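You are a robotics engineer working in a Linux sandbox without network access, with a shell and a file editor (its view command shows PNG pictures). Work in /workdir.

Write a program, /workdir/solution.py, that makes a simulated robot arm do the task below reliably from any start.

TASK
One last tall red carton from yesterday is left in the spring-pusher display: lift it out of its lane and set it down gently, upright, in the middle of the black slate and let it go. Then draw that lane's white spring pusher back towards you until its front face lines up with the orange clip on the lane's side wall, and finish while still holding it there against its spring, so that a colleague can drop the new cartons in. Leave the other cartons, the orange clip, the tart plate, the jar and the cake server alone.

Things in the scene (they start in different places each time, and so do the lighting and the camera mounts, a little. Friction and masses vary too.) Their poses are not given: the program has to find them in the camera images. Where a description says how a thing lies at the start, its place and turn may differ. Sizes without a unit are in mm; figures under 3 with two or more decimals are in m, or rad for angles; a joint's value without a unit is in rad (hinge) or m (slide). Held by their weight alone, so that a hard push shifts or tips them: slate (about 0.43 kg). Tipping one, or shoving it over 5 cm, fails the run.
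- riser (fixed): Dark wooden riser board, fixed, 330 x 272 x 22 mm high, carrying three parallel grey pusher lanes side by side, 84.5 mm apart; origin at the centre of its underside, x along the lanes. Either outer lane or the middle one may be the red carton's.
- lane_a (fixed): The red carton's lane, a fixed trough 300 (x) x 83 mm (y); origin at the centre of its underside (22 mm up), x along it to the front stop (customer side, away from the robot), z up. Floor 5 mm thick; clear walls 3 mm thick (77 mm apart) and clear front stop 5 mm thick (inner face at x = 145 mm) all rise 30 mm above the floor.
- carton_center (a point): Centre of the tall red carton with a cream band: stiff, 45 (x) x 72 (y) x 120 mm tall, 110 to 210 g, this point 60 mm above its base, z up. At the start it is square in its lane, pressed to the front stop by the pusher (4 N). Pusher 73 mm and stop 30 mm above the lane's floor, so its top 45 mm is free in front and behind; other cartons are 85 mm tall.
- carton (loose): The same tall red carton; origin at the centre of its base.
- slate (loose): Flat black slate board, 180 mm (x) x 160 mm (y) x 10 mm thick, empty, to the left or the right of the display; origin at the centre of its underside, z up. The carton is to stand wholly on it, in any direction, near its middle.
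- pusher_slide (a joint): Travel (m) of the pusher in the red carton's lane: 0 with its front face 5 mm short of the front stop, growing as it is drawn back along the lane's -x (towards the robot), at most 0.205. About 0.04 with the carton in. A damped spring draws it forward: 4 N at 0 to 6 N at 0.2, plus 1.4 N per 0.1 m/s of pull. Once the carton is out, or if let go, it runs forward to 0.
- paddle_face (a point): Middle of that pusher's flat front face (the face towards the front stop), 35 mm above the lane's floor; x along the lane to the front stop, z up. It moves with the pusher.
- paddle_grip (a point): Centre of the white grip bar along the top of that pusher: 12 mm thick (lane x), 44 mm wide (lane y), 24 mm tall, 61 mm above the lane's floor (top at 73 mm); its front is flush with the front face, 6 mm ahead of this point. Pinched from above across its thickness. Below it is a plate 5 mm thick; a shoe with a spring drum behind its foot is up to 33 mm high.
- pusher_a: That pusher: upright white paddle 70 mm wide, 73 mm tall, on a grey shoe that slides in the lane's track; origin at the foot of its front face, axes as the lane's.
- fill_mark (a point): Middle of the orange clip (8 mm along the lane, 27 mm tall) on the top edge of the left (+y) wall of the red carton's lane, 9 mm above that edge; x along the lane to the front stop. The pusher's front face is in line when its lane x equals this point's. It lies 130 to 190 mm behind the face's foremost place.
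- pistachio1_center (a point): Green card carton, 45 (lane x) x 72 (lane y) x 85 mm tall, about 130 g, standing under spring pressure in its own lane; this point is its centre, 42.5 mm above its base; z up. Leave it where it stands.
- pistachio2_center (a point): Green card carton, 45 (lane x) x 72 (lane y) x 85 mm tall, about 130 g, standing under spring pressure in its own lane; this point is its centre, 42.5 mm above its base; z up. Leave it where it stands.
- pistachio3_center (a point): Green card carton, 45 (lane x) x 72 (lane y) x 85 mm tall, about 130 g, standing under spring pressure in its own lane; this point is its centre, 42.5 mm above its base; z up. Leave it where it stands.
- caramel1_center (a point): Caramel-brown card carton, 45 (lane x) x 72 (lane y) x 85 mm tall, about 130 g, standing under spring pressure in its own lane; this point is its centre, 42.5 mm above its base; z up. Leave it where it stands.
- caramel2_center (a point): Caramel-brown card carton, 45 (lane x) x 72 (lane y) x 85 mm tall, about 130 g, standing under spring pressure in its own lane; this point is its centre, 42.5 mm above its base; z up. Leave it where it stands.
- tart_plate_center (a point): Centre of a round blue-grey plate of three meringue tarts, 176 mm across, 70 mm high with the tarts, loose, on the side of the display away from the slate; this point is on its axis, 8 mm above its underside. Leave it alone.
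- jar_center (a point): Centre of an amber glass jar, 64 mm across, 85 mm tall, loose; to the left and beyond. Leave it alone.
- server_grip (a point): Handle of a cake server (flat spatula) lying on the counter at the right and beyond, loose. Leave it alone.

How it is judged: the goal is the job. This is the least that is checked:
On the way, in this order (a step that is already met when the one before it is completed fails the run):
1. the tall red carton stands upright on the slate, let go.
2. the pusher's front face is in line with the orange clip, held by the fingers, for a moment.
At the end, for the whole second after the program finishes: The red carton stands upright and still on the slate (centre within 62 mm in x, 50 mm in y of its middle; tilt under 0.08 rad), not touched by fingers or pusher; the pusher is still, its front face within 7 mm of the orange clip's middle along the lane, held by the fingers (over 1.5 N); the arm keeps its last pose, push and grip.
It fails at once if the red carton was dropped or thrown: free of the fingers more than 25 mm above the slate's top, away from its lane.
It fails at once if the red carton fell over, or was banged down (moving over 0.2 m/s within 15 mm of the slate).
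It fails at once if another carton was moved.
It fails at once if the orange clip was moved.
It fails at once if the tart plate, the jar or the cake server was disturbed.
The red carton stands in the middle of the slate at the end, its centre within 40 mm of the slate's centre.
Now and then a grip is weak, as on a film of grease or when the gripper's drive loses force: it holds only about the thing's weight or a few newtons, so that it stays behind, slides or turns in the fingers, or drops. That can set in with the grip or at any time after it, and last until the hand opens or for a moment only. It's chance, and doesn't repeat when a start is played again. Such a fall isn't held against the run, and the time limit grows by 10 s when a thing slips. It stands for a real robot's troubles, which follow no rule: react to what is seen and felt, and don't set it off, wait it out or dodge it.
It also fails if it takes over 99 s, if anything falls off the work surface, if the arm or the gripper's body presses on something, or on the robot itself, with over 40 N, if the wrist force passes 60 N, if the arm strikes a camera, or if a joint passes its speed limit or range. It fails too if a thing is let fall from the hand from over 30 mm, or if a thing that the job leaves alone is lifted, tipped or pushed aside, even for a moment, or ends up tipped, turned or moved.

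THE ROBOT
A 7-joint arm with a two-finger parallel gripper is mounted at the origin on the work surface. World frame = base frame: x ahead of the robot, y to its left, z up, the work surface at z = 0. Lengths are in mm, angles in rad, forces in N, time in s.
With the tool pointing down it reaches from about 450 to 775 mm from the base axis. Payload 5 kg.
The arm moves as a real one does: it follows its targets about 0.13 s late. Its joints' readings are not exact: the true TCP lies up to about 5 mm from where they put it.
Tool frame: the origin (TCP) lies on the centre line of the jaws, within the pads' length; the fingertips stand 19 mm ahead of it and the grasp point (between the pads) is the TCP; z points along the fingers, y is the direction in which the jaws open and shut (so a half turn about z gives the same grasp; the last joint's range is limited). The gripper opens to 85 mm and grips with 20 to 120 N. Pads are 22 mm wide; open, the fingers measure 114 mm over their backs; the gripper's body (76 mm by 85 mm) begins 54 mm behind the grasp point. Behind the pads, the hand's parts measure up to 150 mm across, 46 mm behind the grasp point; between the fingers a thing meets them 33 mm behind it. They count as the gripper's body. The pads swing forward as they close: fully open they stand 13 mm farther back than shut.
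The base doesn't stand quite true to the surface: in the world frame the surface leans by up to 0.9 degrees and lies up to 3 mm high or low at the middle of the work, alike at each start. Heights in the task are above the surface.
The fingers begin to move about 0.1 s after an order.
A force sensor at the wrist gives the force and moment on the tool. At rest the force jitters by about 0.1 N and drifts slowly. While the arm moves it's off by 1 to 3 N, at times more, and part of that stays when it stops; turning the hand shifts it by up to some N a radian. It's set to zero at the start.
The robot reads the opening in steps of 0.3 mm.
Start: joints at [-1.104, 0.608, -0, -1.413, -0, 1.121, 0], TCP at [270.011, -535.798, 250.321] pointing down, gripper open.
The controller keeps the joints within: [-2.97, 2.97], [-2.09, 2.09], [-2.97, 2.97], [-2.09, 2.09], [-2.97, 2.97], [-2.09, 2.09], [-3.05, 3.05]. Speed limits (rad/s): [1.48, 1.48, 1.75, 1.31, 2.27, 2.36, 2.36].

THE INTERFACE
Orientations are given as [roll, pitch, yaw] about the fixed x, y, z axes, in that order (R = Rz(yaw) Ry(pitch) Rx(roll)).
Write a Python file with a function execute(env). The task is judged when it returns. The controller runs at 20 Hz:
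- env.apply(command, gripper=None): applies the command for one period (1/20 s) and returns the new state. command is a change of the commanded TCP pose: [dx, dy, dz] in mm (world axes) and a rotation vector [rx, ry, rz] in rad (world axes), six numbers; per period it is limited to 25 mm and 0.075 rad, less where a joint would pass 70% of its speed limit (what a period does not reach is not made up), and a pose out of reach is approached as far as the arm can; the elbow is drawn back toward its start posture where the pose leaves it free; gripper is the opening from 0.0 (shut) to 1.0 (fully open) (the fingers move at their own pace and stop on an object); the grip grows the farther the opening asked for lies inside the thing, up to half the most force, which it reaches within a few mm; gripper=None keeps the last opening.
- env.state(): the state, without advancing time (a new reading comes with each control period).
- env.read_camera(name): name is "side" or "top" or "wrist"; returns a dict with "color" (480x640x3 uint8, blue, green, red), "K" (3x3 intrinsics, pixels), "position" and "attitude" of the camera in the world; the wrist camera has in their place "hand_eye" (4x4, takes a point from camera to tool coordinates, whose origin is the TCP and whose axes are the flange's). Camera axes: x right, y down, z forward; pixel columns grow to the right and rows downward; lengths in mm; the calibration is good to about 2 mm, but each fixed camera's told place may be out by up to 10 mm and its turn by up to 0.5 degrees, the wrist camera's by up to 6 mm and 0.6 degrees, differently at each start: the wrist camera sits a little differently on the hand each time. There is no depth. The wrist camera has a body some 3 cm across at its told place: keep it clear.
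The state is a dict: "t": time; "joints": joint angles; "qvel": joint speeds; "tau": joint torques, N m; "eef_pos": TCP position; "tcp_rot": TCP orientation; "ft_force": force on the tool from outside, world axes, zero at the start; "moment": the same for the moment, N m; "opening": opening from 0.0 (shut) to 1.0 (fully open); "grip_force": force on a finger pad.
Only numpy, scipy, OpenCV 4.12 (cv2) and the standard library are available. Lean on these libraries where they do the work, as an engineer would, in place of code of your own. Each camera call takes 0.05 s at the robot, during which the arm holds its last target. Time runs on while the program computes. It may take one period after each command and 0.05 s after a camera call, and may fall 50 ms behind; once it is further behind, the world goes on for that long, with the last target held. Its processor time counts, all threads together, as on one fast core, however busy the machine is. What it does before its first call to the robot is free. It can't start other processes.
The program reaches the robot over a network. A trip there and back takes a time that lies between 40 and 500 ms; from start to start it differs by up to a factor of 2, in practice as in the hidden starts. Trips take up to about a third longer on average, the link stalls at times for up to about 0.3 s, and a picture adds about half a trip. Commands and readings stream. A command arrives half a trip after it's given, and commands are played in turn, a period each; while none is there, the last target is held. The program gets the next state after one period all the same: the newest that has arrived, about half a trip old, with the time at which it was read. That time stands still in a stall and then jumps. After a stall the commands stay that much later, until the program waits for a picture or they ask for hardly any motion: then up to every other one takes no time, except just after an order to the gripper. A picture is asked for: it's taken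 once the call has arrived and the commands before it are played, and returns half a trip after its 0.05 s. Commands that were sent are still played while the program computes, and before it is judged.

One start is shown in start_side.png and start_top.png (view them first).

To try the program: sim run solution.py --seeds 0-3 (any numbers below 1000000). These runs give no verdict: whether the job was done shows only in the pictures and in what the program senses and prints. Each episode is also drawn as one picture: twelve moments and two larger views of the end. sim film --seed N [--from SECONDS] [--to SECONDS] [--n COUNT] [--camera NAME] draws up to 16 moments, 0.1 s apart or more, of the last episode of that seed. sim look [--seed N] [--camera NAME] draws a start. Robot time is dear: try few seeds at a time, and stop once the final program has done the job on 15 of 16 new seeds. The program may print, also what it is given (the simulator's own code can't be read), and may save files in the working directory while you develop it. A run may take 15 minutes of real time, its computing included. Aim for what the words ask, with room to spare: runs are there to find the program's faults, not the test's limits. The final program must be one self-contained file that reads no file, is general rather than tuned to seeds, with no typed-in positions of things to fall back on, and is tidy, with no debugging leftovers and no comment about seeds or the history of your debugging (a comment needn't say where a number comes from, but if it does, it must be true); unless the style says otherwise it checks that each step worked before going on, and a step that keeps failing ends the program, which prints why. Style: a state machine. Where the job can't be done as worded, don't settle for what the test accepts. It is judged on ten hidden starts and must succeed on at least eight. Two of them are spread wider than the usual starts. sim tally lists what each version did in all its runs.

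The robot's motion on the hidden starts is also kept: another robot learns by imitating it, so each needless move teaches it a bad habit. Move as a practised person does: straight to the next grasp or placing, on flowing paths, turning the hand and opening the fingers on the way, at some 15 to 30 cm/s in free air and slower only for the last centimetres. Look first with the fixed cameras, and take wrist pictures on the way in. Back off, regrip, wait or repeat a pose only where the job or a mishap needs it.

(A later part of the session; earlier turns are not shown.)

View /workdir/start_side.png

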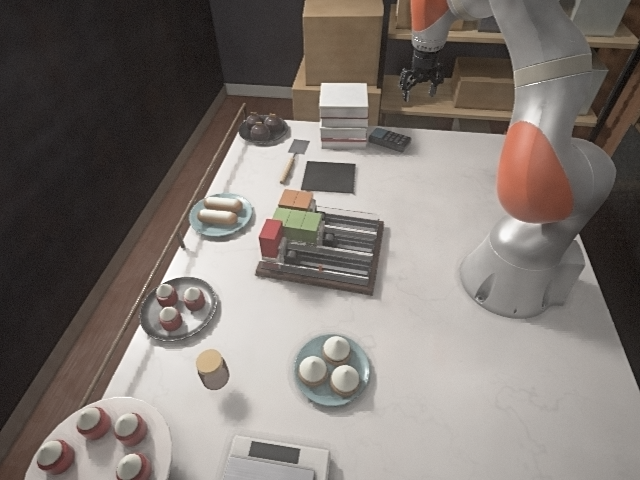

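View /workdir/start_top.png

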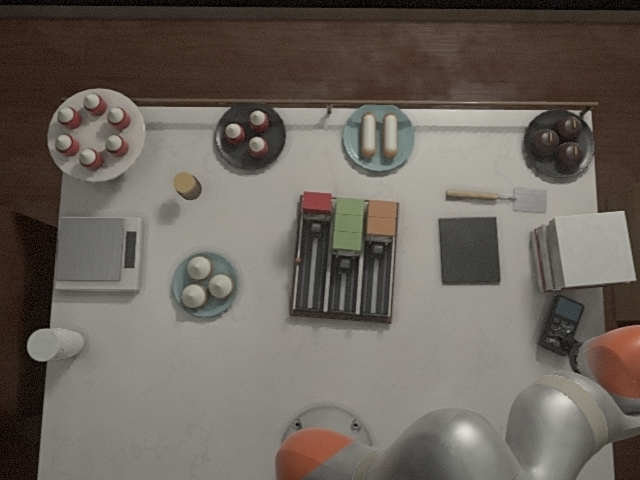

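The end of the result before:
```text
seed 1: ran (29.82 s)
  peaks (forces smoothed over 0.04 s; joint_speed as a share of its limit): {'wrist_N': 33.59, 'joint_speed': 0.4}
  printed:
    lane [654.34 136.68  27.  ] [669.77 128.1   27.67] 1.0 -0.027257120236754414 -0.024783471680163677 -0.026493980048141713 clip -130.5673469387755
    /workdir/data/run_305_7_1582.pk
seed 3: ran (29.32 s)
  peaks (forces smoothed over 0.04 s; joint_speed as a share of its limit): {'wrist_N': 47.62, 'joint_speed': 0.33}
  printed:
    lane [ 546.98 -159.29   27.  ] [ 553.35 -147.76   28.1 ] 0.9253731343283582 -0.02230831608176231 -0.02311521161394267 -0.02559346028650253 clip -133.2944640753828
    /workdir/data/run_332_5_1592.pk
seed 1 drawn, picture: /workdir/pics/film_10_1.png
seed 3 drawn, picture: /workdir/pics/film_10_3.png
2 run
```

```bash
cd /workdir; cat > show.py <<'E'
import pickle,sys,cv2,numpy as np
np.set_printoptions(precision=1,suppress=True,linewidth=200)
log,pics=pickle.load(open(sys.argv[1],'rb'))
im=[p[1]['color'] for p in pics]
while len(im)%3: im.append(im[0]*0)
cv2.imwrite('m.png',np.vstack([np.hstack(im[i:i+3]) for i in range(0,len(im),3)]))
if len(sys.argv)>2:
  a,b,k=map(float,sys.argv[2:5]);P=np.array([270.01,-535.8,250.32])
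  for i,(c,g,s) in enumerate(log):
    P=P+c[:3]
    if a<=s['t']<=b and (i%k==0 or g is not None): print(i,f"{s['t']:.2f}",P,s['eef_pos'],s['ft_force'],f"{s['opening']*85:.1f} {s['grip_force']:.1f}",'' if g is None else round(g*85,1))
E
python3 show.py data/run_332_5_1592.pk 4 30 3
```

View /workdir/m.png

View /workdir/pics/film_10_3.png

```text
54 4.08 [ 539.2 -147.3  194.2] [ 512.3 -146.5  217. ] [-0.4 -0.3 -0.5] 85.1 0.0 
57 4.21 [ 551.2 -147.7  176.4] [ 513.4 -146.6  216.1] [-0.6 -0.   0.3] 75.1 0.0 
60 4.40 [ 552.3 -147.7  160.2] [ 527.6 -147.1  204.4] [-0.3 -0.4  0.5] 72.1 0.0 
63 4.53 [ 552.3 -147.7  144.9] [ 540.7 -147.3  192.5] [ 1.6 -0.2 -1.8] 72.1 0.0 
66 4.69 [ 552.3 -147.7  130.3] [ 549.2 -147.7  180.1] [ 1.  -0.4  0.4] 72.1 0.0 
69 4.83 [ 552.3 -147.7  127.1] [ 552.  -147.7  164.8] [ 0.1  0.6 -0.9] 72.1 0.0 39.0
72 4.96 [ 552.3 -147.7  127.1] [ 552.3 -147.8  152. ] [-0.2 -0.1 -0.8] 72.1 0.0 
75 5.12 [ 552.3 -147.7  127.1] [ 552.4 -147.7  136.2] [ 0.5 -0.7 -1.2] 72.1 0.0 
78 5.24 [ 552.3 -147.7  127.1] [ 552.2 -147.7  128.9] [ 0.2 -0.3 -1. ] 72.1 0.0 
81 5.45 [ 552.3 -147.7  127.1] [ 552.3 -147.7  127.2] [ 0.5 -0.3 -0.1] 45.5 0.4 
84 5.59 [ 552.3 -147.7  127.1] [ 552.4 -147.7  127.3] [-3.4  0.5  9.3] 44.0 60.2 
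87 5.72 [ 552.3 -147.7  127.1] [ 552.4 -147.7  127.3] [-3.4  0.4  9.5] 44.0 60.2 
90 5.88 [ 552.3 -147.7  127.1] [ 552.4 -147.7  127.3] [-3.3  0.6  9.3] 44.0 60.2 
93 6.56 [ 552.3 -147.7  127.4] [ 552.4 -147.8  127.3] [-3.5  0.2  9.5] 44.0 60.2 
96 6.68 [ 552.3 -147.7  137.6] [ 552.3 -147.8  127.3] [-3.6  0.4  9.5] 44.0 60.2 
99 6.86 [ 552.3 -147.7  162.2] [ 552.3 -147.8  127.3] [-3.2  0.3  8. ] 44.0 60.2 
102 6.97 [ 552.3 -147.7  188.6] [ 552.3 -147.7  128.3] [ 1.1 -0.3 -5.3] 44.0 61.5 
105 7.12 [ 552.3 -147.7  215. ] [ 552.3 -147.7  138.6] [ 1.7 -0.4 -6.5] 44.0 61.5 
108 7.28 [ 552.3 -147.6  239.6] [ 552.5 -147.7  162.1] [ 3.7 -0.8 -3.2] 44.0 61.8 
111 7.43 [ 552.  -140.5  249.8] [ 552.8 -147.8  188.2] [ 4.  -0.5 -3.6] 44.0 61.8 
114 7.60 [ 550.9 -115.1  250.1] [ 552.6 -147.8  216.3] [-0.1 -0.5 -1.1] 44.0 62.0 
117 7.69 [549.2 -78.1 250.1] [ 552.4 -147.7  229.3] [-0.4 -1.  -1.9] 44.0 62.0 
120 7.82 [547.5 -40.1 250.1] [ 552.4 -145.5  243.8] [-0.1 -2.   0. ] 44.0 62.0 
123 8.03 [545.8  -2.1 250.1] [ 551.3 -120.9  249.8] [-0.6 -1.7 -0.6] 44.0 62.0 
126 8.20 [544.1  35.8 250.1] [549.6 -80.5 250. ] [-1.  -1.1 -2. ] 44.0 62.0 
129 8.35 [542.4  73.8 250.1] [547.9 -42.8 250.1] [ 0.7 -0.4 -1.4] 44.0 62.0 
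132 8.46 [540.7 111.8 250.1] [546.8 -15.4 250.1] [ 0.2 -0.2 -1.4] 44.0 62.0 
135 8.57 [539.  149.8 250.1] [545.5  11.5 250.1] [ 1.  -1.1 -1.8] 44.0 62.0 
138 8.78 [537.3 187.8 250.1] [543.3  60.6 250.1] [-0.3  0.1 -2. ] 44.0 62.0 
141 8.94 [535.7 224.7 246.9] [541.4 102.7 250.1] [ 0.9 -0.8 -1.9] 44.0 62.0 
144 9.09 [534.5 250.1 227.9] [539.8 140.7 250.1] [ 0.5 -0.2 -1.8] 44.0 62.0 
147 9.26 [534.2 257.2 193.4] [537.9 182.9 250. ] [-0.6 -0.2 -1.6] 44.0 62.0 
150 9.42 [534.2 257.4 162.6] [536.2 221.4 246.1] [-1.1  1.2  0.3] 44.0 62.0 
153 9.56 [534.2 257.4 150. ] [535.  246.  229.4] [0.1 0.4 0.9] 44.0 62.0 
156 9.68 [534.2 257.4 149. ] [534.5 255.2 203.4] [-0.1  0.2 -0.7] 44.0 62.0 
159 10.40 [534.2 257.4 148.3] [534.2 257.4 149. ] [-0.1 -0.6 -1.9] 44.0 61.9 
162 10.55 [534.2 257.4 135.7] [534.2 257.4 148.9] [-0.1 -0.5 -1.8] 44.0 61.9 
165 10.72 [534.2 257.4 120.4] [534.2 257.4 148.9] [ 0.1 -0.5 -1.9] 44.0 61.9 
168 10.86 [534.2 257.4 117. ] [534.3 257.4 145.4] [ 0.5  0.1 -1.9] 44.0 61.9 
171 11.03 [534.2 257.4 117. ] [534.3 257.4 133.5] [-0.2 -0.5 -1.2] 44.0 61.9 
174 11.18 [534.2 257.4 117. ] [534.1 257.3 120.8] [-0.1 -0.  -3.1] 44.0 61.9 
177 11.30 [534.2 257.4 117. ] [534.1 257.4 117.5] [-0.2 -0.6 -2.7] 44.0 61.9 
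180 11.41 [534.2 257.4 116.5] [534.2 257.4 117.1] [-0.1 -0.2 -2.1] 44.0 61.9 
183 11.64 [534.2 257.4 116.1] [534.2 257.4 117. ] [-0.3 -0.2 -2.2] 44.0 61.9 
186 11.77 [534.2 257.4 115.6] [534.2 257.4 116.9] [-0.3 -0.5 -2. ] 44.0 61.9 
189 11.86 [534.2 257.4 115.2] [534.2 257.4 116.7] [-0.1 -0.3 -2.3] 44.0 61.9 
192 12.04 [534.2 257.4 114.7] [534.2 257.4 116.2] [-0.2 -0.2 -2.1] 44.0 61.9 
195 12.24 [534.2 257.4 114.3] [534.2 257.4 115.6] [-0.  -0.3 -1.9] 44.0 61.9 
198 12.40 [534.2 257.4 113.8] [534.2 257.4 115.2] [ 0.  -0.4 -1.7] 44.0 61.9 
201 12.55 [534.2 257.4 113.4] [534.2 257.4 114.7] [-0.3 -0.3 -1.9] 44.0 61.9 
204 12.69 [534.2 257.4 112.9] [534.2 257.4 114.3] [-0.2 -0.1 -1.9] 44.0 61.9 
207 12.80 [534.2 257.4 112.5] [534.2 257.4 114. ] [-0.2 -0.3 -1.9] 44.0 61.9 
210 12.98 [534.2 257.4 112. ] [534.2 257.4 113.5] [ 0.  -0.2 -2. ] 44.0 61.9 
213 13.14 [534.2 257.4 111.6] [534.2 257.4 113. ] [-0.2 -0.1 -2. ] 44.0 61.9 
216 13.28 [534.2 257.4 111.1] [534.2 257.4 112.6] [-0.2 -0.6 -1.8] 44.0 61.9 
219 13.40 [534.2 257.4 110.7] [534.2 257.4 112.2] [-0.1 -0.2 -1.9] 44.0 61.9 
222 13.57 [534.2 257.4 110.2] [534.2 257.4 111.7] [-0.2  0.1 -2.1] 44.0 61.9 
225 13.75 [534.2 257.4 109.8] [534.2 257.4 111.2] [-0.2 -0.3 -1.7] 44.0 61.9 
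228 13.87 [534.2 257.4 109.3] [534.2 257.4 110.8] [-0.1 -0.2 -1.9] 44.0 61.9 
231 14.00 [534.2 257.4 108.9] [534.2 257.4 110.4] [-0.2 -0.  -1.4] 44.0 61.9 
234 14.18 [534.2 257.4 108.4] [534.2 257.4 109.7] [-0.1 -0.  -1.7] 44.0 61.9 
237 14.33 [534.2 257.4 108. ] [534.2 257.4 109.2] [-0.1  0.2 -1.6] 44.0 61.9 
240 14.47 [534.2 257.4 107.5] [534.2 257.4 108.8] [-0.  -0.2 -1.8] 44.0 61.9 
243 14.60 [534.2 257.4 107.2] [534.3 257.4 108.6] [-2.  -1.4  7.5] 44.0 62.7 
246 14.78 [534.2 257.4 107.2] [534.5 257.5 108.5] [-3.3 -1.9 18.3] 44.0 63.8 
249 14.93 [534.2 257.4 107.2] [534.6 257.6 108.4] [-4.8 -2.6 28.1] 44.0 64.8 
252 14.93 [534.2 257.4 107.2] [534.6 257.6 108.4] [-4.8 -2.6 28.1] 44.0 64.8 
255 15.23 [534.2 257.4 107.2] [534.7 257.7 108.3] [-5.7 -3.1 34. ] 44.0 65.5 72.0
258 15.33 [534.2 257.4 107.2] [534.7 257.7 108.3] [-5.5 -3.  34.1] 44.0 65.5 
261 15.45 [534.2 257.4 107.2] [534.7 257.7 108.3] [-5.8 -2.9 34.2] 44.0 65.5 
264 15.69 [534.2 257.4 107.2] [534.3 257.4 107.4] [ 0.3 -0.2 -0.4] 57.1 0.0 
267 15.82 [534.2 257.4 107.2] [534.2 257.4 107.3] [ 0.6 -0.4 -0.2] 71.8 0.0 
270 15.99 [534.2 257.4 107.2] [534.2 257.4 107.2] [ 0.5 -0.2 -0.4] 72.1 0.0 
273 16.63 [534.2 257.4 111.3] [534.2 257.4 107.2] [ 0.5 -0.2 -0.3] 72.1 0.0 
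276 16.80 [534.2 257.4 133.5] [534.2 257.4 107.2] [ 0.6 -0.2 -0.5] 72.1 0.0 
279 16.95 [534.2 257.2 160.9] [534.2 257.4 107.5] [ 0.2  0.1 -0.5] 72.1 0.0 40.0
282 17.09 [534.8 250.1 169.8] [534.1 257.3 113. ] [ 0.1  0.3 -1.6] 72.1 0.0 
285 17.24 [536.6 224.7 170.1] [534.2 257.4 134.2] [-0.3 -1.  -2. ] 72.1 0.0 
288 17.39 [539.3 187.7 170.2] [534.5 256.9 158.7] [0.  0.1 0.8] 63.9 0.0 
291 17.58 [542.1 149.7 170.3] [535.1 246.5 169.1] [-0.1  1.6  0. ] 40.2 0.0 
294 17.70 [544.9 111.7 170.4] [536.6 227.2 169.9] [1.3 1.6 0.2] 39.9 0.0 
297 17.82 [547.6  73.7 170.5] [538.8 198.4 170.1] [-0.8  1.6 -1.2] 39.9 0.0 
300 17.98 [550.4  35.7 170.6] [541.8 158.7 170.3] [ 0.3 -0.7 -0.7] 39.9 0.0 
303 18.18 [553.2  -2.3 170.7] [545.3 110.2 170.4] [ 1.1 -1.7 -0.5] 39.9 0.0 
306 18.32 [556.  -40.3 170.8] [547.8  76.  170.5] [0.9 0.8 1. ] 39.9 0.0 
309 18.46 [558.8 -78.4 170.9] [550.4  40.5 170.6] [ 0.   0.7 -0.7] 39.9 0.0 
312 18.59 [ 561.5 -115.3  171. ] [552.9   6.8 170.7] [ 0.8 -0.5  0.1] 39.9 0.0 
315 18.74 [ 563.3 -140.7  170.3] [555.1 -24.4 170.8] [-0.2  1.2 -1.4] 39.9 0.0 
318 18.90 [ 563.8 -147.9  157.3] [558.  -63.  170.9] [ 0.7 -0.  -0.7] 39.9 0.0 
321 19.06 [ 563.8 -148.   140.8] [ 560.8 -102.4  171. ] [ 0.3 -1.  -0.2] 39.9 0.0 
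324 19.22 [ 563.8 -148.   124.3] [ 562.9 -133.3  170.4] [-0.2 -2.1  0.5] 39.9 0.0 
327 19.37 [ 563.8 -148.   107.8] [ 563.8 -145.7  161.2] [-0.4 -1.6 -0.1] 39.9 0.0 
330 19.47 [ 563.8 -148.    94.9] [ 563.9 -147.6  151. ] [ 0.2 -0.6 -0.7] 39.9 0.0 
333 19.66 [ 563.8 -148.    94.1] [ 563.9 -148.   130.1] [ 0.1 -0.3  0.5] 39.9 0.0 
335 20.33 [ 563.8 -148.    94.1] [ 563.8 -148.1   94.1] [-0.5 -0.4 -0.4] 39.9 0.0 14.0
336 20.38 [ 563.8 -148.    94.1] [ 563.8 -148.    94.1] [-0.5 -0.4 -0.6] 39.9 0.0 
339 20.52 [ 563.8 -148.    94.1] [ 563.8 -148.    94.1] [-0.5 -0.4 -0.4] 39.9 0.0 
342 20.59 [ 563.8 -148.    94.1] [ 563.8 -148.    94.1] [-0.3 -0.5 -0.5] 39.9 0.0 
345 20.80 [ 563.8 -148.    94.1] [ 563.8 -148.    94.1] [-0.5 -0.3 -0.4] 20.7 0.0 
346 20.85 [ 563.8 -148.    94.1] [ 563.8 -148.    94.1] [-0.5 -0.5 -0.5] 14.5 0.0 12.0
348 20.99 [ 563.8 -148.    94.1] [ 563.8 -148.    94.1] [-0.5 -0.4 -0.4] 13.9 0.0 
351 21.12 [ 563.8 -148.    94.1] [ 563.8 -148.    94.1] [-0.4 -0.5 -0.5] 13.9 0.0 
354 21.29 [ 563.8 -148.    94.1] [ 563.9 -148.    94.1] [ 0.1 -0.5 -0.2] 12.1 2.0 
357 21.43 [ 563.8 -148.    94.1] [ 563.9 -148.    94.1] [-0.  -0.6 -0.2] 12.1 3.0 11.5
360 21.57 [ 563.8 -148.    94.1] [ 563.9 -148.    94.1] [-0.1 -0.6 -0.4] 12.1 3.1 
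363 21.73 [ 563.8 -148.    94.1] [ 563.9 -148.    94.1] [-0.1 -0.5 -0.4] 12.1 3.1 
366 21.88 [ 563.8 -148.    94.1] [ 563.9 -148.    94.1] [-0.6 -0.2  0.7] 11.8 13.8 
368 21.98 [ 563.8 -148.    94.1] [ 563.9 -148.    94.1] [-0.7 -0.4  0.6] 11.8 13.8 11.0
369 22.03 [ 563.8 -148.    94.1] [ 563.9 -148.    94.1] [-0.8 -0.2  0.6] 11.8 13.8 
372 22.18 [ 563.8 -148.    94.1] [ 563.9 -148.    94.1] [-0.7 -0.2  0.7] 11.8 13.8 
375 22.32 [ 563.8 -148.    94.1] [ 563.9 -148.    94.1] [-0.7 -0.4  0.7] 11.8 13.8 
378 22.38 [ 563.8 -148.    94.1] [ 563.9 -148.    94.1] [-0.9 -0.2  0.7] 11.8 13.8 
379 22.48 [ 563.8 -148.    94.1] [ 563.9 -148.    94.2] [-1.2 -0.2  1.7] 11.5 27.3 10.5
381 22.63 [ 563.8 -148.    94.1] [ 563.9 -148.    94.2] [-1.1 -0.1  1.7] 11.5 27.3 
384 22.75 [ 563.8 -148.    94.1] [ 563.9 -148.    94.2] [-1.2 -0.1  1.6] 11.5 27.3 
387 22.93 [ 563.8 -148.    94.1] [ 563.9 -148.    94.2] [-1.1 -0.2  1.8] 11.5 27.3 
390 23.07 [ 563.8 -148.    94.1] [ 563.9 -148.    94.2] [-1.4  0.   2.5] 11.5 41.7 10.0
393 23.14 [ 563.8 -148.    94.1] [ 563.9 -148.    94.2] [-1.4 -0.1  2.7] 11.5 41.7 
396 23.38 [ 563.8 -148.    94.1] [ 563.9 -148.    94.2] [-1.3 -0.1  2.6] 11.5 41.7 
399 23.53 [ 563.8 -148.    94.1] [ 563.9 -148.    94.2] [-1.8 -0.   4. ] 11.2 55.8 
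402 23.65 [ 558.7 -147.9   94.1] [ 563.9 -148.    94.2] [-1.5  0.1  3.5] 11.2 56.2 
405 23.84 [ 548.4 -147.6   94.1] [ 563.9 -148.1   94.2] [-1.8  0.   3.6] 11.2 56.2 
408 23.99 [ 538.1 -147.4   94.1] [ 563.9 -148.1   94.2] [-1.5 -0.2  3.8] 11.2 56.2 
411 24.13 [ 527.8 -147.1   94.1] [ 560.9 -148.    94.2] [ 5.1 -0.7 -2.7] 11.2 55.7 
414 24.29 [ 517.5 -146.8   94.1] [ 551.2 -147.8   94.1] [ 4.9 -1.2 -5. ] 11.2 55.6 
417 24.43 [ 507.2 -146.6   94.1] [ 541.5 -147.6   94.1] [ 4.8 -2.6 -7. ] 11.2 55.4 
420 24.58 [ 497.  -146.3   94.1] [ 531.2 -147.4   94. ] [ 5.4 -2.8 -9. ] 11.2 55.3 
423 24.73 [ 486.7 -146.1   94.1] [ 520.9 -147.1   94. ] [  5.5  -4.2 -12.1] 11.2 55.1 
426 24.89 [ 476.4 -145.8   94.1] [ 510.  -146.9   93.9] [  5.3  -4.5 -14.6] 11.2 54.9 
429 25.02 [ 466.1 -145.5   94.1] [ 500.8 -146.7   93.9] [  5.9  -4.7 -16.8] 11.2 54.8 
432 25.18 [ 455.8 -145.3   94.1] [ 490.4 -146.5   93.8] [  6.   -6.1 -19.9] 11.2 54.6 
435 25.33 [ 454.1 -145.2   94.1] [ 479.5 -146.2   93.8] [  6.   -7.7 -22.2] 11.2 54.3 
438 25.98 [ 449.1 -145.1   94.1] [ 454.1 -145.7   93.7] [  5.4 -10.2 -29. ] 11.2 53.8 
441 26.16 [ 439.1 -144.8   94.1] [ 454.  -145.7   93.7] [  5.5 -10.  -28.8] 11.2 53.8 
444 26.30 [ 429.1 -144.6   94.1] [ 453.6 -145.7   93.7] [  6.5 -10.1 -29.7] 11.2 53.8 
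447 26.42 [ 419.1 -144.3   94.1] [ 449.1 -145.6   93.6] [  7.2 -10.6 -32.8] 11.2 53.6 
450 26.58 [ 414.1 -144.2   94.1] [ 439.2 -145.3   93.6] [  6.  -11.7 -36.1] 11.2 53.4 
453 27.30 [ 414.1 -144.2   94.1] [ 413.9 -144.8   93.5] [  5.4 -15.4 -44.8] 11.2 52.8 
456 27.44 [ 414.1 -144.2   94.1] [ 413.9 -144.8   93.5] [  5.7 -15.4 -44.7] 11.2 52.8 
459 27.55 [ 414.1 -144.2   94.1] [ 413.9 -144.8   93.5] [  5.5 -15.2 -44.7] 11.2 52.8 
462 27.73 [ 414.1 -144.2   94.1] [ 413.9 -144.8   93.5] [  5.6 -15.5 -44.7] 11.2 52.8
```

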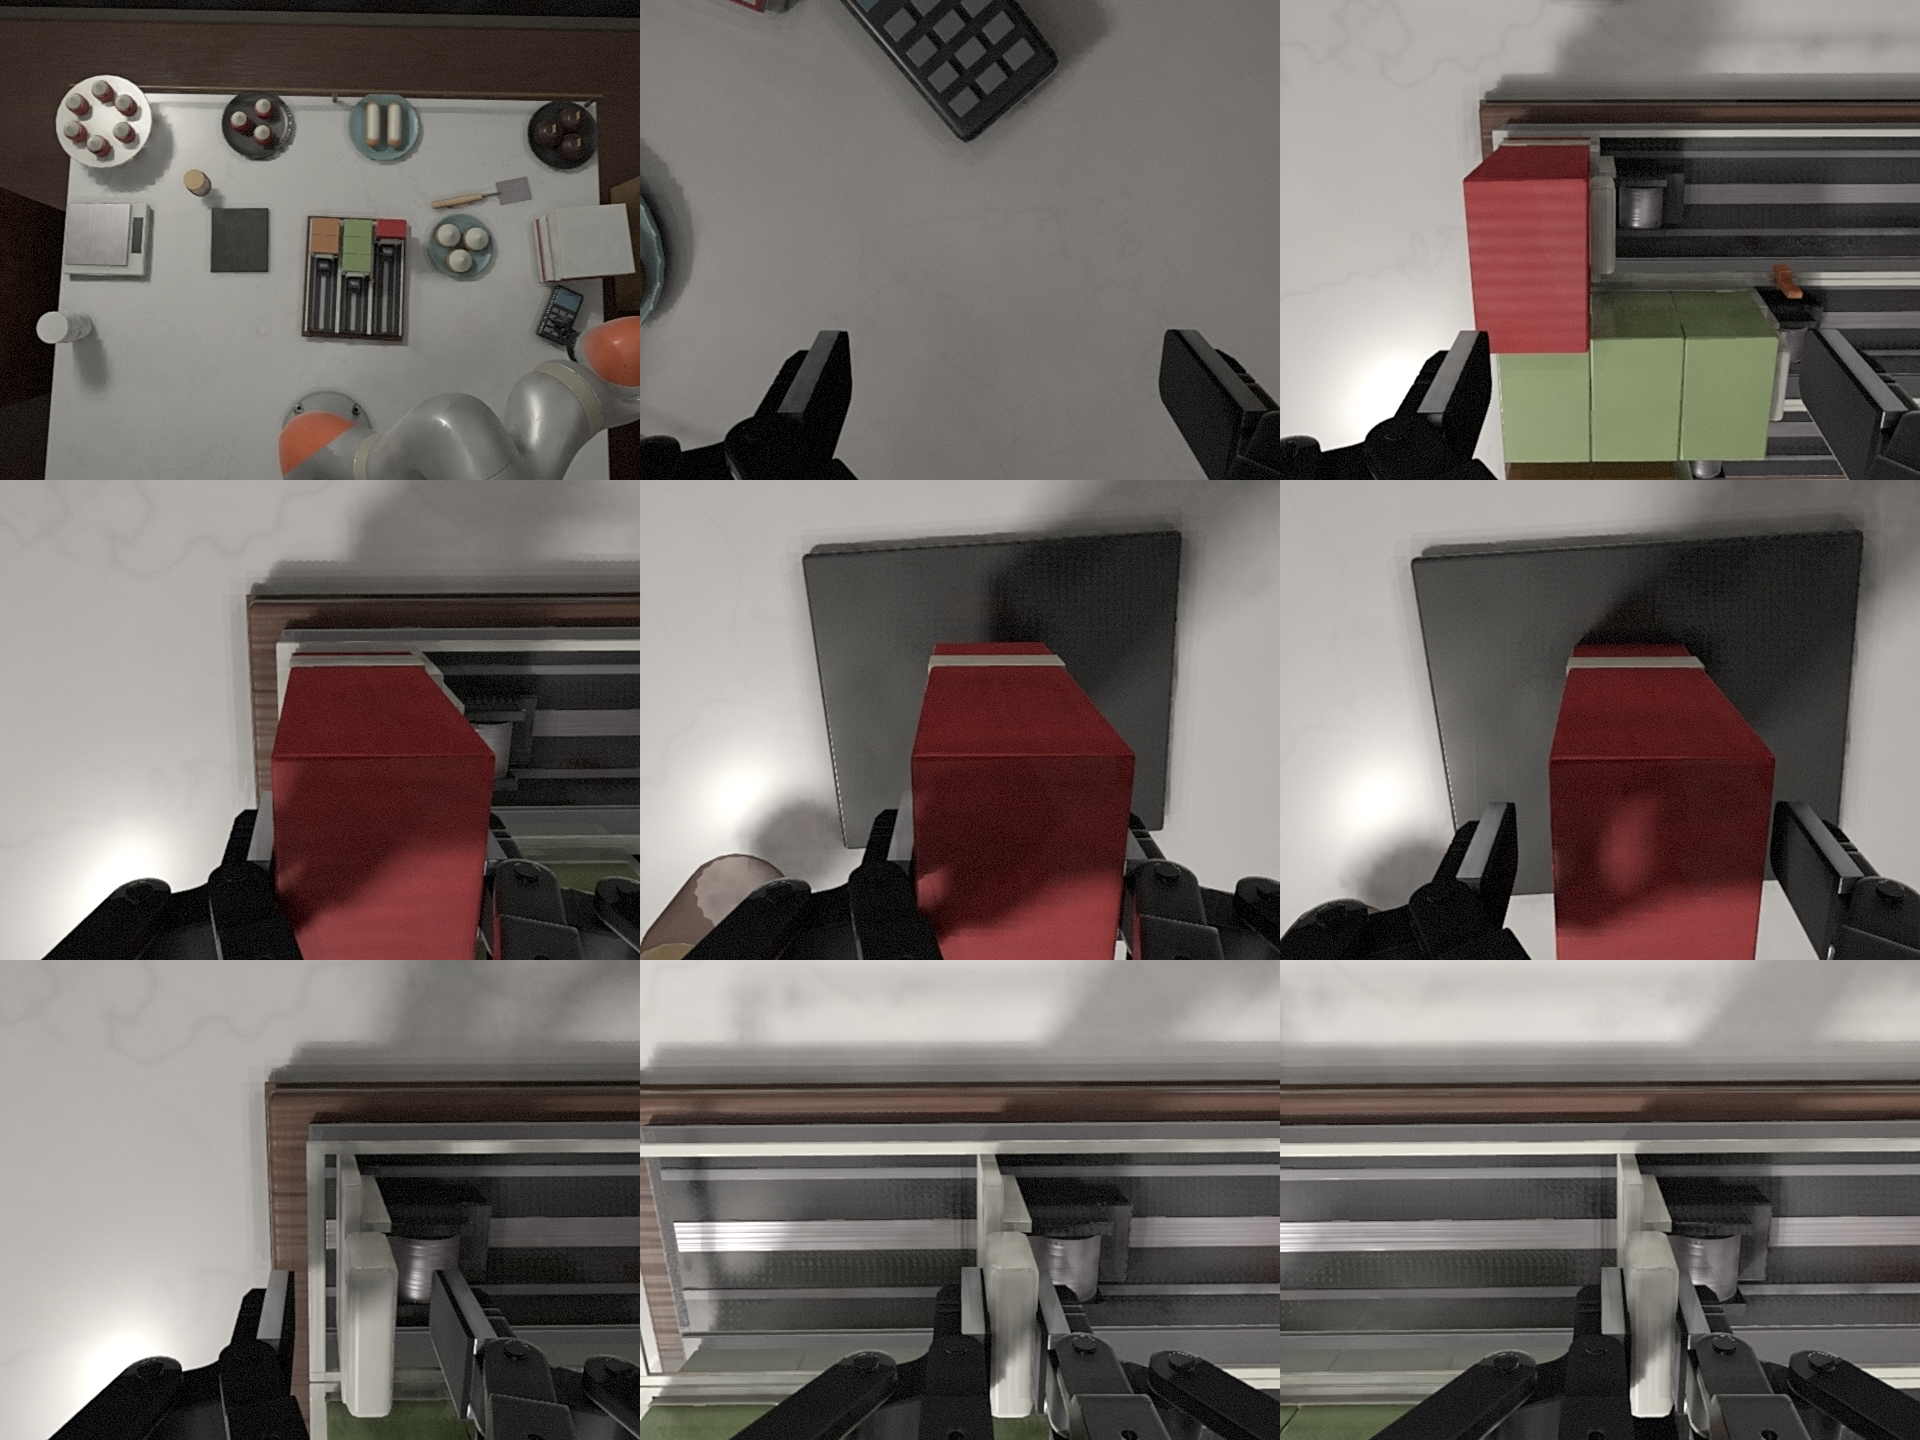

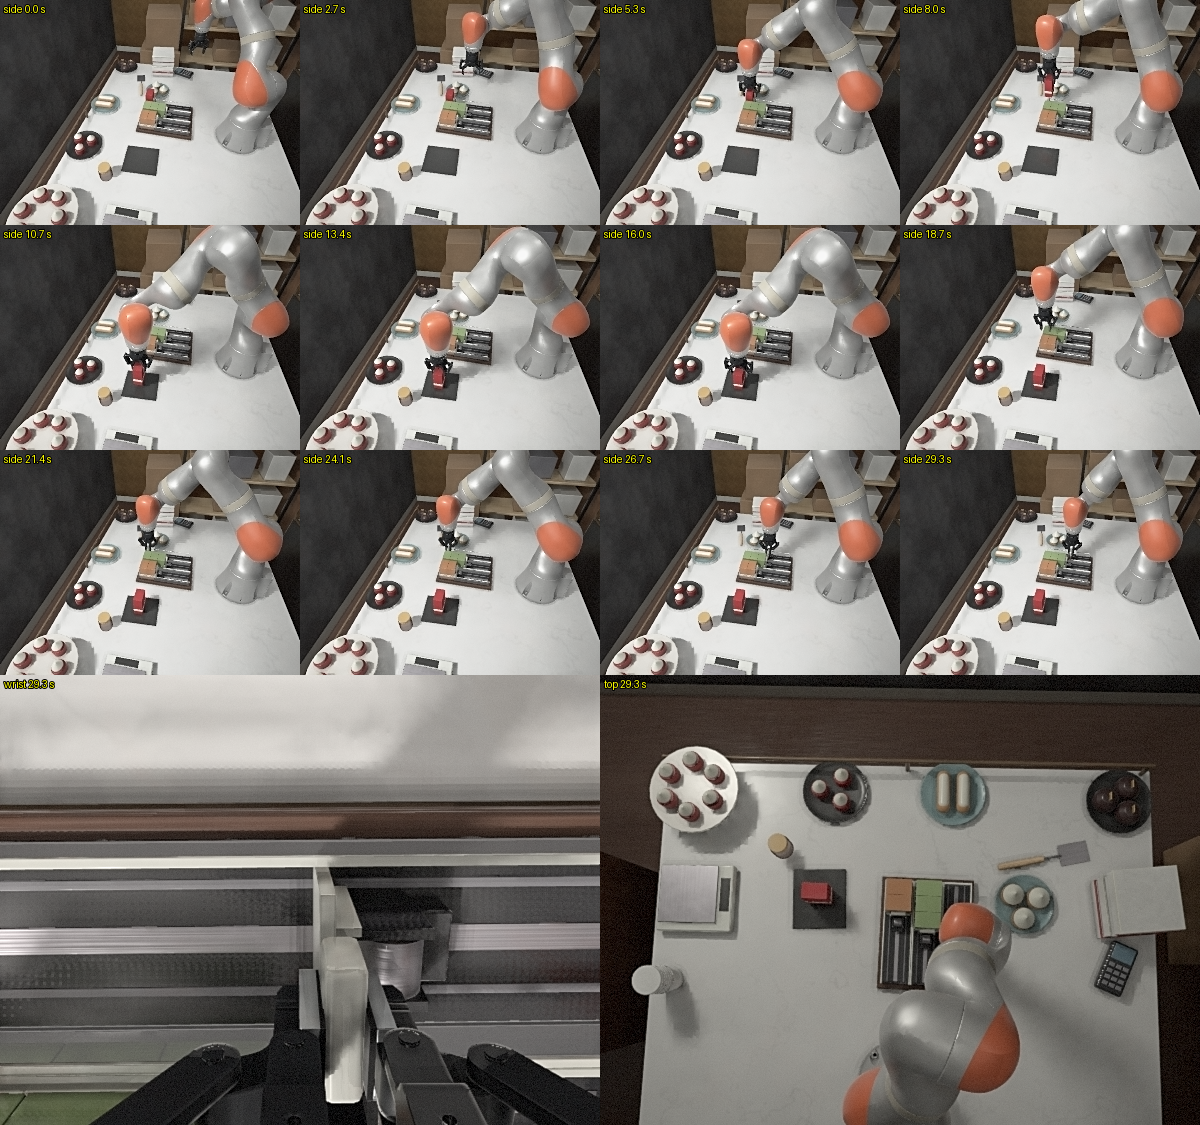

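```bash
cd /workdir; python3 show.py data/run_305_7_1582.pk 13 30 4 | awk 'NR%1==0' | cut -c1-110 | sed -n 1,200p | awk '{print}' | tail -75; cat > t2.py <<'E'
from lib import *
import pickle,glob,time
np.set_printoptions(precision=2,suppress=True)
o=[]
for f in sorted(glob.glob('data/run*')):
    log,pics=pickle.load(open(f,'rb'))
    H=calibrate_hand_eye(pics[1][1]);c=pics[0][1]
    top=View(c['color'],c['K'],pose(c['position'],Rotation.from_euler('xyz',c['attitude'])));sl=spot_slate(top)
    for k in (3,4,5):
        _,w,s,_=pics[k];tool=pose(s['eef_pos'],Rotation.from_euler('xyz',s['tcp_rot']));v=View(w['color'],w['K'],tool@H)
        G=tool@np.linalg.inv(pose([0,0,99],jaws_along(0)))
        e=v.outline(G,box_corners(CARTON))
        x,q=fit_edges(redness(v.image),lambda x:v.project(transform(G@nudge(x),e)),[2,6,6,.03,.01,.01],(12,6,3,2),3)
        print(k,x[:3],np.degrees(x[3:]),q,'base z',(G@nudge(x))[2,3])
        if k==4:
            zs=np.arange(-5,70,1.);p=v.project(transform(G@nudge(x),np.c_[0*zs,0*zs-36,zs]))
            print(np.c_[zs,map_coordinates(redness(v.image),[p[:,1],p[:,0]],order=1)].astype(int).tolist())
        if k>3:
            S=pose([*G[:2,3],0],turn(yaw_of(sl)));e=v.outline(S,box_corners(SLATE))
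            y,q=fit_edges(darkness(v.image),lambda x:v.project(transform(S@nudge(x),e)),[10,10,5,.008,.008,.03],(25,10,4,2),1.5)
            print('slate',y[:3],np.degrees(y[3:]),q, 'contact tcp z', tool[2,3]-(G@nudge(x))[2,3]+10+y[2])
E
python3 t2.py
```

```text
212 13.18 [ 579.7 -259.6  115.5] [ 579.7 -259.6  116.7] [-0.5  0.3 -1.7] 44.0 62.0 
216 13.37 [ 579.7 -259.6  114.9] [ 579.7 -259.6  116.2] [-0.1  0.3 -1.5] 44.0 62.0 
220 13.57 [ 579.7 -259.6  114.3] [ 579.7 -259.6  115.7] [-0.3  0.3 -1.6] 44.0 62.0 
224 13.74 [ 579.7 -259.6  113.7] [ 579.7 -259.6  115.1] [-0.   0.2 -1.7] 44.0 62.0 
228 13.95 [ 579.7 -259.6  113.1] [ 579.7 -259.6  114.4] [-0.3  0.4 -2.2] 44.0 62.0 
232 14.18 [ 579.7 -259.6  112.5] [ 579.7 -259.6  113.7] [-0.1  0.4 -1.7] 44.0 62.0 
236 14.38 [ 579.7 -259.6  111.9] [ 579.7 -259.6  113. ] [-0.5  0.1 -2. ] 44.0 62.0 
240 14.58 [ 579.7 -259.6  111.3] [ 579.7 -259.6  112.5] [-0.5  0.4 -2.1] 44.0 62.0 
244 14.77 [ 579.7 -259.6  110.7] [ 579.7 -259.6  112. ] [-0.2  0.3 -2. ] 44.0 62.0 
248 14.97 [ 579.7 -259.6  110.1] [ 579.7 -259.6  111.5] [-0.4  0.3 -1.9] 44.0 62.0 
252 15.18 [ 579.7 -259.6  109.8] [ 579.9 -259.6  111.1] [-2.9  2.3 13.4] 44.0 63.3 
256 15.38 [ 579.7 -259.6  109.8] [ 580.  -259.7  111. ] [-4.9  2.8 24.9] 44.0 64.5 
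260 15.48 [ 579.7 -259.6  109.8] [ 580.1 -259.8  111. ] [-6.1  2.9 30.7] 44.0 65.1 
263 15.72 [ 579.7 -259.6  109.8] [ 580.2 -259.8  110.9] [-6.5  2.9 32.7] 44.0 65.3 72.0
264 15.77 [ 579.7 -259.6  109.8] [ 580.1 -259.8  110.9] [-6.5  3.  32.7] 44.0 65.3 
268 15.98 [ 579.7 -259.6  109.8] [ 580.1 -259.8  110.9] [-6.6  3.  32.8] 44.0 65.4 
272 16.17 [ 579.7 -259.6  109.8] [ 579.9 -259.7  110.1] [-0.6  0.4 -0.4] 52.3 0.0 
276 16.38 [ 579.7 -259.6  109.8] [ 579.7 -259.6  109.8] [-0.4  0.   0.2] 72.1 0.0 
280 17.05 [ 579.7 -259.6  111.1] [ 579.7 -259.6  109.8] [-0.5  0.   0.1] 72.1 0.0 
284 17.25 [ 579.7 -259.6  134.9] [ 579.7 -259.6  109.8] [-0.4  0.1  0. ] 72.1 0.0 
287 17.47 [ 579.8 -259.5  161.3] [ 579.7 -259.6  110.4] [-0.2  0.2 -0.6] 72.1 0.0 40.0
288 17.52 [ 580.  -258.6  166.1] [ 579.6 -259.6  111.8] [ 0.   0.  -1.4] 72.1 0.0 
292 17.72 [ 585.4 -237.7  170. ] [ 579.7 -259.6  134.2] [ 0.5  1.1 -0.7] 72.1 0.0 
296 17.89 [ 597.6 -190.9  170.1] [ 580.  -259.6  157.7] [0.2 0.3 0.6] 63.9 0.0 
300 18.09 [ 610.5 -140.9  170.2] [ 581.9 -251.7  168.6] [ 0.1 -2.1  0.6] 39.9 0.0 
304 18.30 [623.5 -90.9 170.3] [ 591.4 -215.4  170. ] [ 0.  -0.1  0.1] 39.9 0.0 
308 18.52 [636.5 -40.9 170.4] [ 605.8 -160.3  170.2] [-1.   0.1  0.9] 39.9 0.0 
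312 18.68 [649.5   9.1 170.5] [ 616.1 -120.8  170.3] [-0.3 -0.7  0.3] 39.9 0.0 
316 18.89 [662.4  59.1 170.6] [629.6 -68.7 170.3] [-1.  -0.2  1.1] 39.9 0.0 
320 19.12 [674.6 105.9 170.6] [644.2 -12.5 170.5] [-0.8 -0.6 -0.6] 39.9 0.0 
324 19.31 [680.  126.8 162.4] [656.6  35.4 170.5] [ 0.3 -0.4 -0. ] 39.9 0.0 
328 19.52 [680.3 127.8 140.4] [670.4  88.5 170.6] [-0.1  0.  -0.5] 39.9 0.0 
332 19.72 [680.3 127.8 118.4] [678.4 120.  167.8] [-0.3  1.5  1.3] 39.9 0.0 
336 19.93 [680.3 127.8  97.2] [680.2 127.5 148.8] [-0.4 -0.  -0.4] 39.9 0.0 
340 20.08 [680.3 127.8  93.7] [680.3 127.8 131.5] [-1.   0.3  0.2] 39.9 0.0 
342 20.81 [680.3 127.8  93.7] [680.3 127.8  93.7] [-0.1 -0.6  0.7] 39.9 0.0 14.0
344 20.91 [680.3 127.8  93.7] [680.3 127.8  93.7] [-0.2 -0.6  0.5] 39.9 0.0 
348 21.12 [680.3 127.8  93.7] [680.3 127.8  93.7] [-0.1 -0.6  0.4] 39.9 0.0 
352 21.32 [680.3 127.8  93.7] [680.3 127.8  93.7] [-0.3 -0.6  0.7] 15.7 0.0 
353 21.37 [680.3 127.8  93.7] [680.3 127.8  93.7] [ 0.  -0.4  0.5] 14.2 0.0 12.0
356 21.52 [680.3 127.8  93.7] [680.3 127.8  93.7] [-0.1 -0.5  0.6] 13.9 0.0 
360 21.68 [680.3 127.8  93.7] [680.3 127.8  93.7] [-0.2 -0.5  0.5] 13.9 0.0 
364 21.90 [680.3 127.8  93.7] [680.5 127.8  93.7] [ 3.7 -0.1 -1.2] 12.1 2.2 11.5
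368 22.07 [680.3 127.8  93.7] [680.5 127.8  93.7] [ 3.6 -0.2 -1.2] 12.1 2.2 
372 22.30 [680.3 127.8  93.7] [680.5 127.8  93.7] [ 3.5 -0.3 -0.6] 11.8 12.3 
375 22.47 [680.3 127.8  93.7] [680.5 127.8  93.7] [ 3.2 -0.2 -0.9] 11.8 13.0 11.0
376 22.51 [680.3 127.8  93.7] [680.6 127.8  93.7] [ 3.4 -0.2 -1.1] 11.8 13.0 
380 22.68 [680.3 127.8  93.7] [680.6 127.8  93.7] [ 3.4 -0.4 -0.9] 11.8 13.0 
384 22.91 [680.3 127.8  93.7] [680.5 127.8  93.7] [ 3.3 -0.4  0.9] 11.5 21.9 
386 22.99 [680.3 127.8  93.7] [680.6 127.8  93.8] [ 3.4 -0.4 -0.6] 11.5 27.1 10.5
388 23.07 [680.3 127.8  93.7] [680.6 127.8  93.8] [ 3.4 -0.2 -0.4] 11.5 27.1 
392 23.27 [680.3 127.8  93.7] [680.6 127.8  93.8] [ 3.4 -0.4 -0.4] 11.5 27.1 
396 23.51 [680.3 127.8  93.7] [680.6 127.8  93.8] [ 3.4 -0.3  0.1] 11.2 41.6 
397 23.55 [680.3 127.8  93.7] [680.6 127.8  93.8] [ 3.5 -0.3  0.3] 11.2 41.6 10.0
400 23.73 [680.3 127.8  93.7] [680.6 127.8  93.8] [ 3.3 -0.3 -0. ] 11.2 41.6 
404 23.90 [680.3 127.8  93.7] [680.6 127.8  93.8] [ 3.4 -0.5  0.1] 11.2 41.6 
408 24.12 [678.5 127.9  93.7] [680.6 127.8  93.8] [ 3.4 -0.6  0.7] 11.2 56.0 
412 24.23 [664.7 128.2  93.7] [680.6 127.8  93.8] [ 3.3 -0.4  0.6] 11.2 56.0 
416 24.50 [650.9 128.6  93.7] [680.6 127.8  93.8] [ 4.7 -0.2  0.2] 11.2 56.0 
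420 24.71 [637.1 129.   93.7] [672.4 128.   93.7] [ 4.8  0.5 -2.8] 11.2 55.8 
424 24.91 [623.3 129.3  93.7] [658.9 128.4  93.6] [ 5.2 -0.  -5.8] 11.2 55.6 
428 25.10 [609.5 129.7  93.7] [645.6 128.7  93.6] [ 6.   0.3 -7.2] 11.2 55.5 
432 25.31 [595.7 130.1  93.7] [631.2 129.1  93.5] [ 5.7  0.1 -9.7] 11.2 55.3 
436 25.50 [581.9 130.4  93.7] [617.9 129.5  93.4] [  5.5   0.4 -13. ] 11.2 55.1 
440 25.72 [573.2 130.7  93.7] [602.9 129.9  93.3] [  6.1   0.3 -15.6] 11.2 54.9 
444 26.35 [568.2 130.8  93.7] [573.3 130.6  93.2] [  5.4   1.3 -19.6] 11.2 54.5 
448 26.64 [554.9 131.1  93.7] [573.2 130.7  93.2] [  5.3   1.3 -19.6] 11.2 54.5 
452 26.80 [541.6 131.5  93.7] [570.7 130.7  93.1] [  6.2   0.9 -20.9] 11.2 54.5 
456 27.04 [533.2 131.7  93.7] [558.1 131.   93.1] [  6.5   1.6 -24.1] 11.2 54.3 
460 27.81 [533.2 131.7  93.7] [533.  131.7  93. ] [  5.6   1.8 -29.1] 11.2 53.8 
464 28.00 [533.2 131.7  93.7] [533.  131.7  93. ] [  5.6   1.7 -29.1] 11.2 53.8 
468 28.15 [533.2 131.7  93.7] [533.  131.7  93. ] [  5.8   1.9 -29.1] 11.2 53.8 
3 [0.32 5.28 2.62] [ 2.95 -0.25  0.13] 0.5714285714285714 base z 30.528554676985493
4 [ 0.2  -0.55  1.25] [-0.34 -0.25  0.36] 0.696551724137931 base z 51.19604319829554
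[[-5, 9], [-4, 13], [-3, 17], [-2, 22], [-1, 27], [0, 31], [1, 36], [2, 42], [3, 47], [4, 50], [5, 53], [6, 54], [7, 55], [8, 56], [9, 57], [10, 57], [11, 56], [12, 56], [13, 55], [14, 55], [15, 54], [16, 52], [17, 51], [18, 50], [19, 47], [20, 44], [21, 41], [22, 37], [23, 30], [24, 24], [25, 17], [26, 12], [27, 6], [28, 2], [29, 0], [30, -2], [31, -3], [32, -3], [33, -3], [34, -3], [35, -2], [36, -2], [37, 0], [38, 1], [39, 3], [40, 9], [41, 15], [42, 22], [43, 31], [44, 38], [45, 44], [46, 48], [47, 51], [48, 51], [49, 52], [50, 52], [51, 52], [52, 53], [53, 53], [54, 52], [55, 52], [56, 53], [57, 53], [58, 52], [59, 52], [60, 53], [61, 52], [62, 52], [63, 53], [64, 53], [65, 53], [66, 54], [67, 54], [68, 54], [69, 54]]
slate [-4.67 -5.78  1.32] [-0.06 -0.07 -0.16] 0.7788461538461539 contact tcp z 109.06916894056806
5 [ 0.98 -0.79  2.66] [-0.35 -0.39  0.11] 0.7328767123287672 base z 13.464071215730753
slate [-4.35 -6.1   1.81] [-0.04 -0.12 -0.19] 0.74 contact tcp z 108.14700335981945
3 [-0.46  2.73  2.32] [1.61 0.06 0.09] 0.5985915492957746 base z 30.65726544689035
4 [ 0.03 -0.86  1.34] [-0.37 -0.24  0.27] 0.6944444444444444 base z 51.310076632167615
[[-5, 8], [-4, 12], [-3, 17], [-2, 22], [-1, 27], [0, 32], [1, 37], [2, 42], [3, 47], [4, 51], [5, 54], [6, 56], [7, 57], [8, 59], [9, 60], [10, 60], [11, 59], [12, 59], [13, 59], [14, 59], [15, 59], [16, 58], [17, 58], [18, 58], [19, 55], [20, 52], [21, 47], [22, 42], [23, 35], [24, 28], [25, 21], [26, 15], [27, 9], [28, 4], [29, 0], [30, -2], [31, -2], [32, -3], [33, -3], [34, -3], [35, -2], [36, -3], [37, -1], [38, 1], [39, 5], [40, 12], [41, 21], [42, 28], [43, 37], [44, 46], [45, 52], [46, 56], [47, 58], [48, 58], [49, 58], [50, 57], [51, 57], [52, 56], [53, 56], [54, 56], [55, 56], [56, 56], [57, 55], [58, 55], [59, 55], [60, 55], [61, 54], [62, 55], [63, 54], [64, 55], [65, 55], [66, 55], [67, 55], [68, 55], [69, 55]]
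slate [-6.35  3.65 -1.39] [ 0.25 -0.35  0.41] 0.79 contact tcp z 106.26563407261695
5 [ 0.71 -0.27  2.71] [-0.05 -0.33 -0.05] 0.7291666666666666 base z 10.950626352923123
slate [-5.96  4.19 -0.91] [ 0.26 -0.23  0.45] 0.73 contact tcp z 105.38081080658245
```

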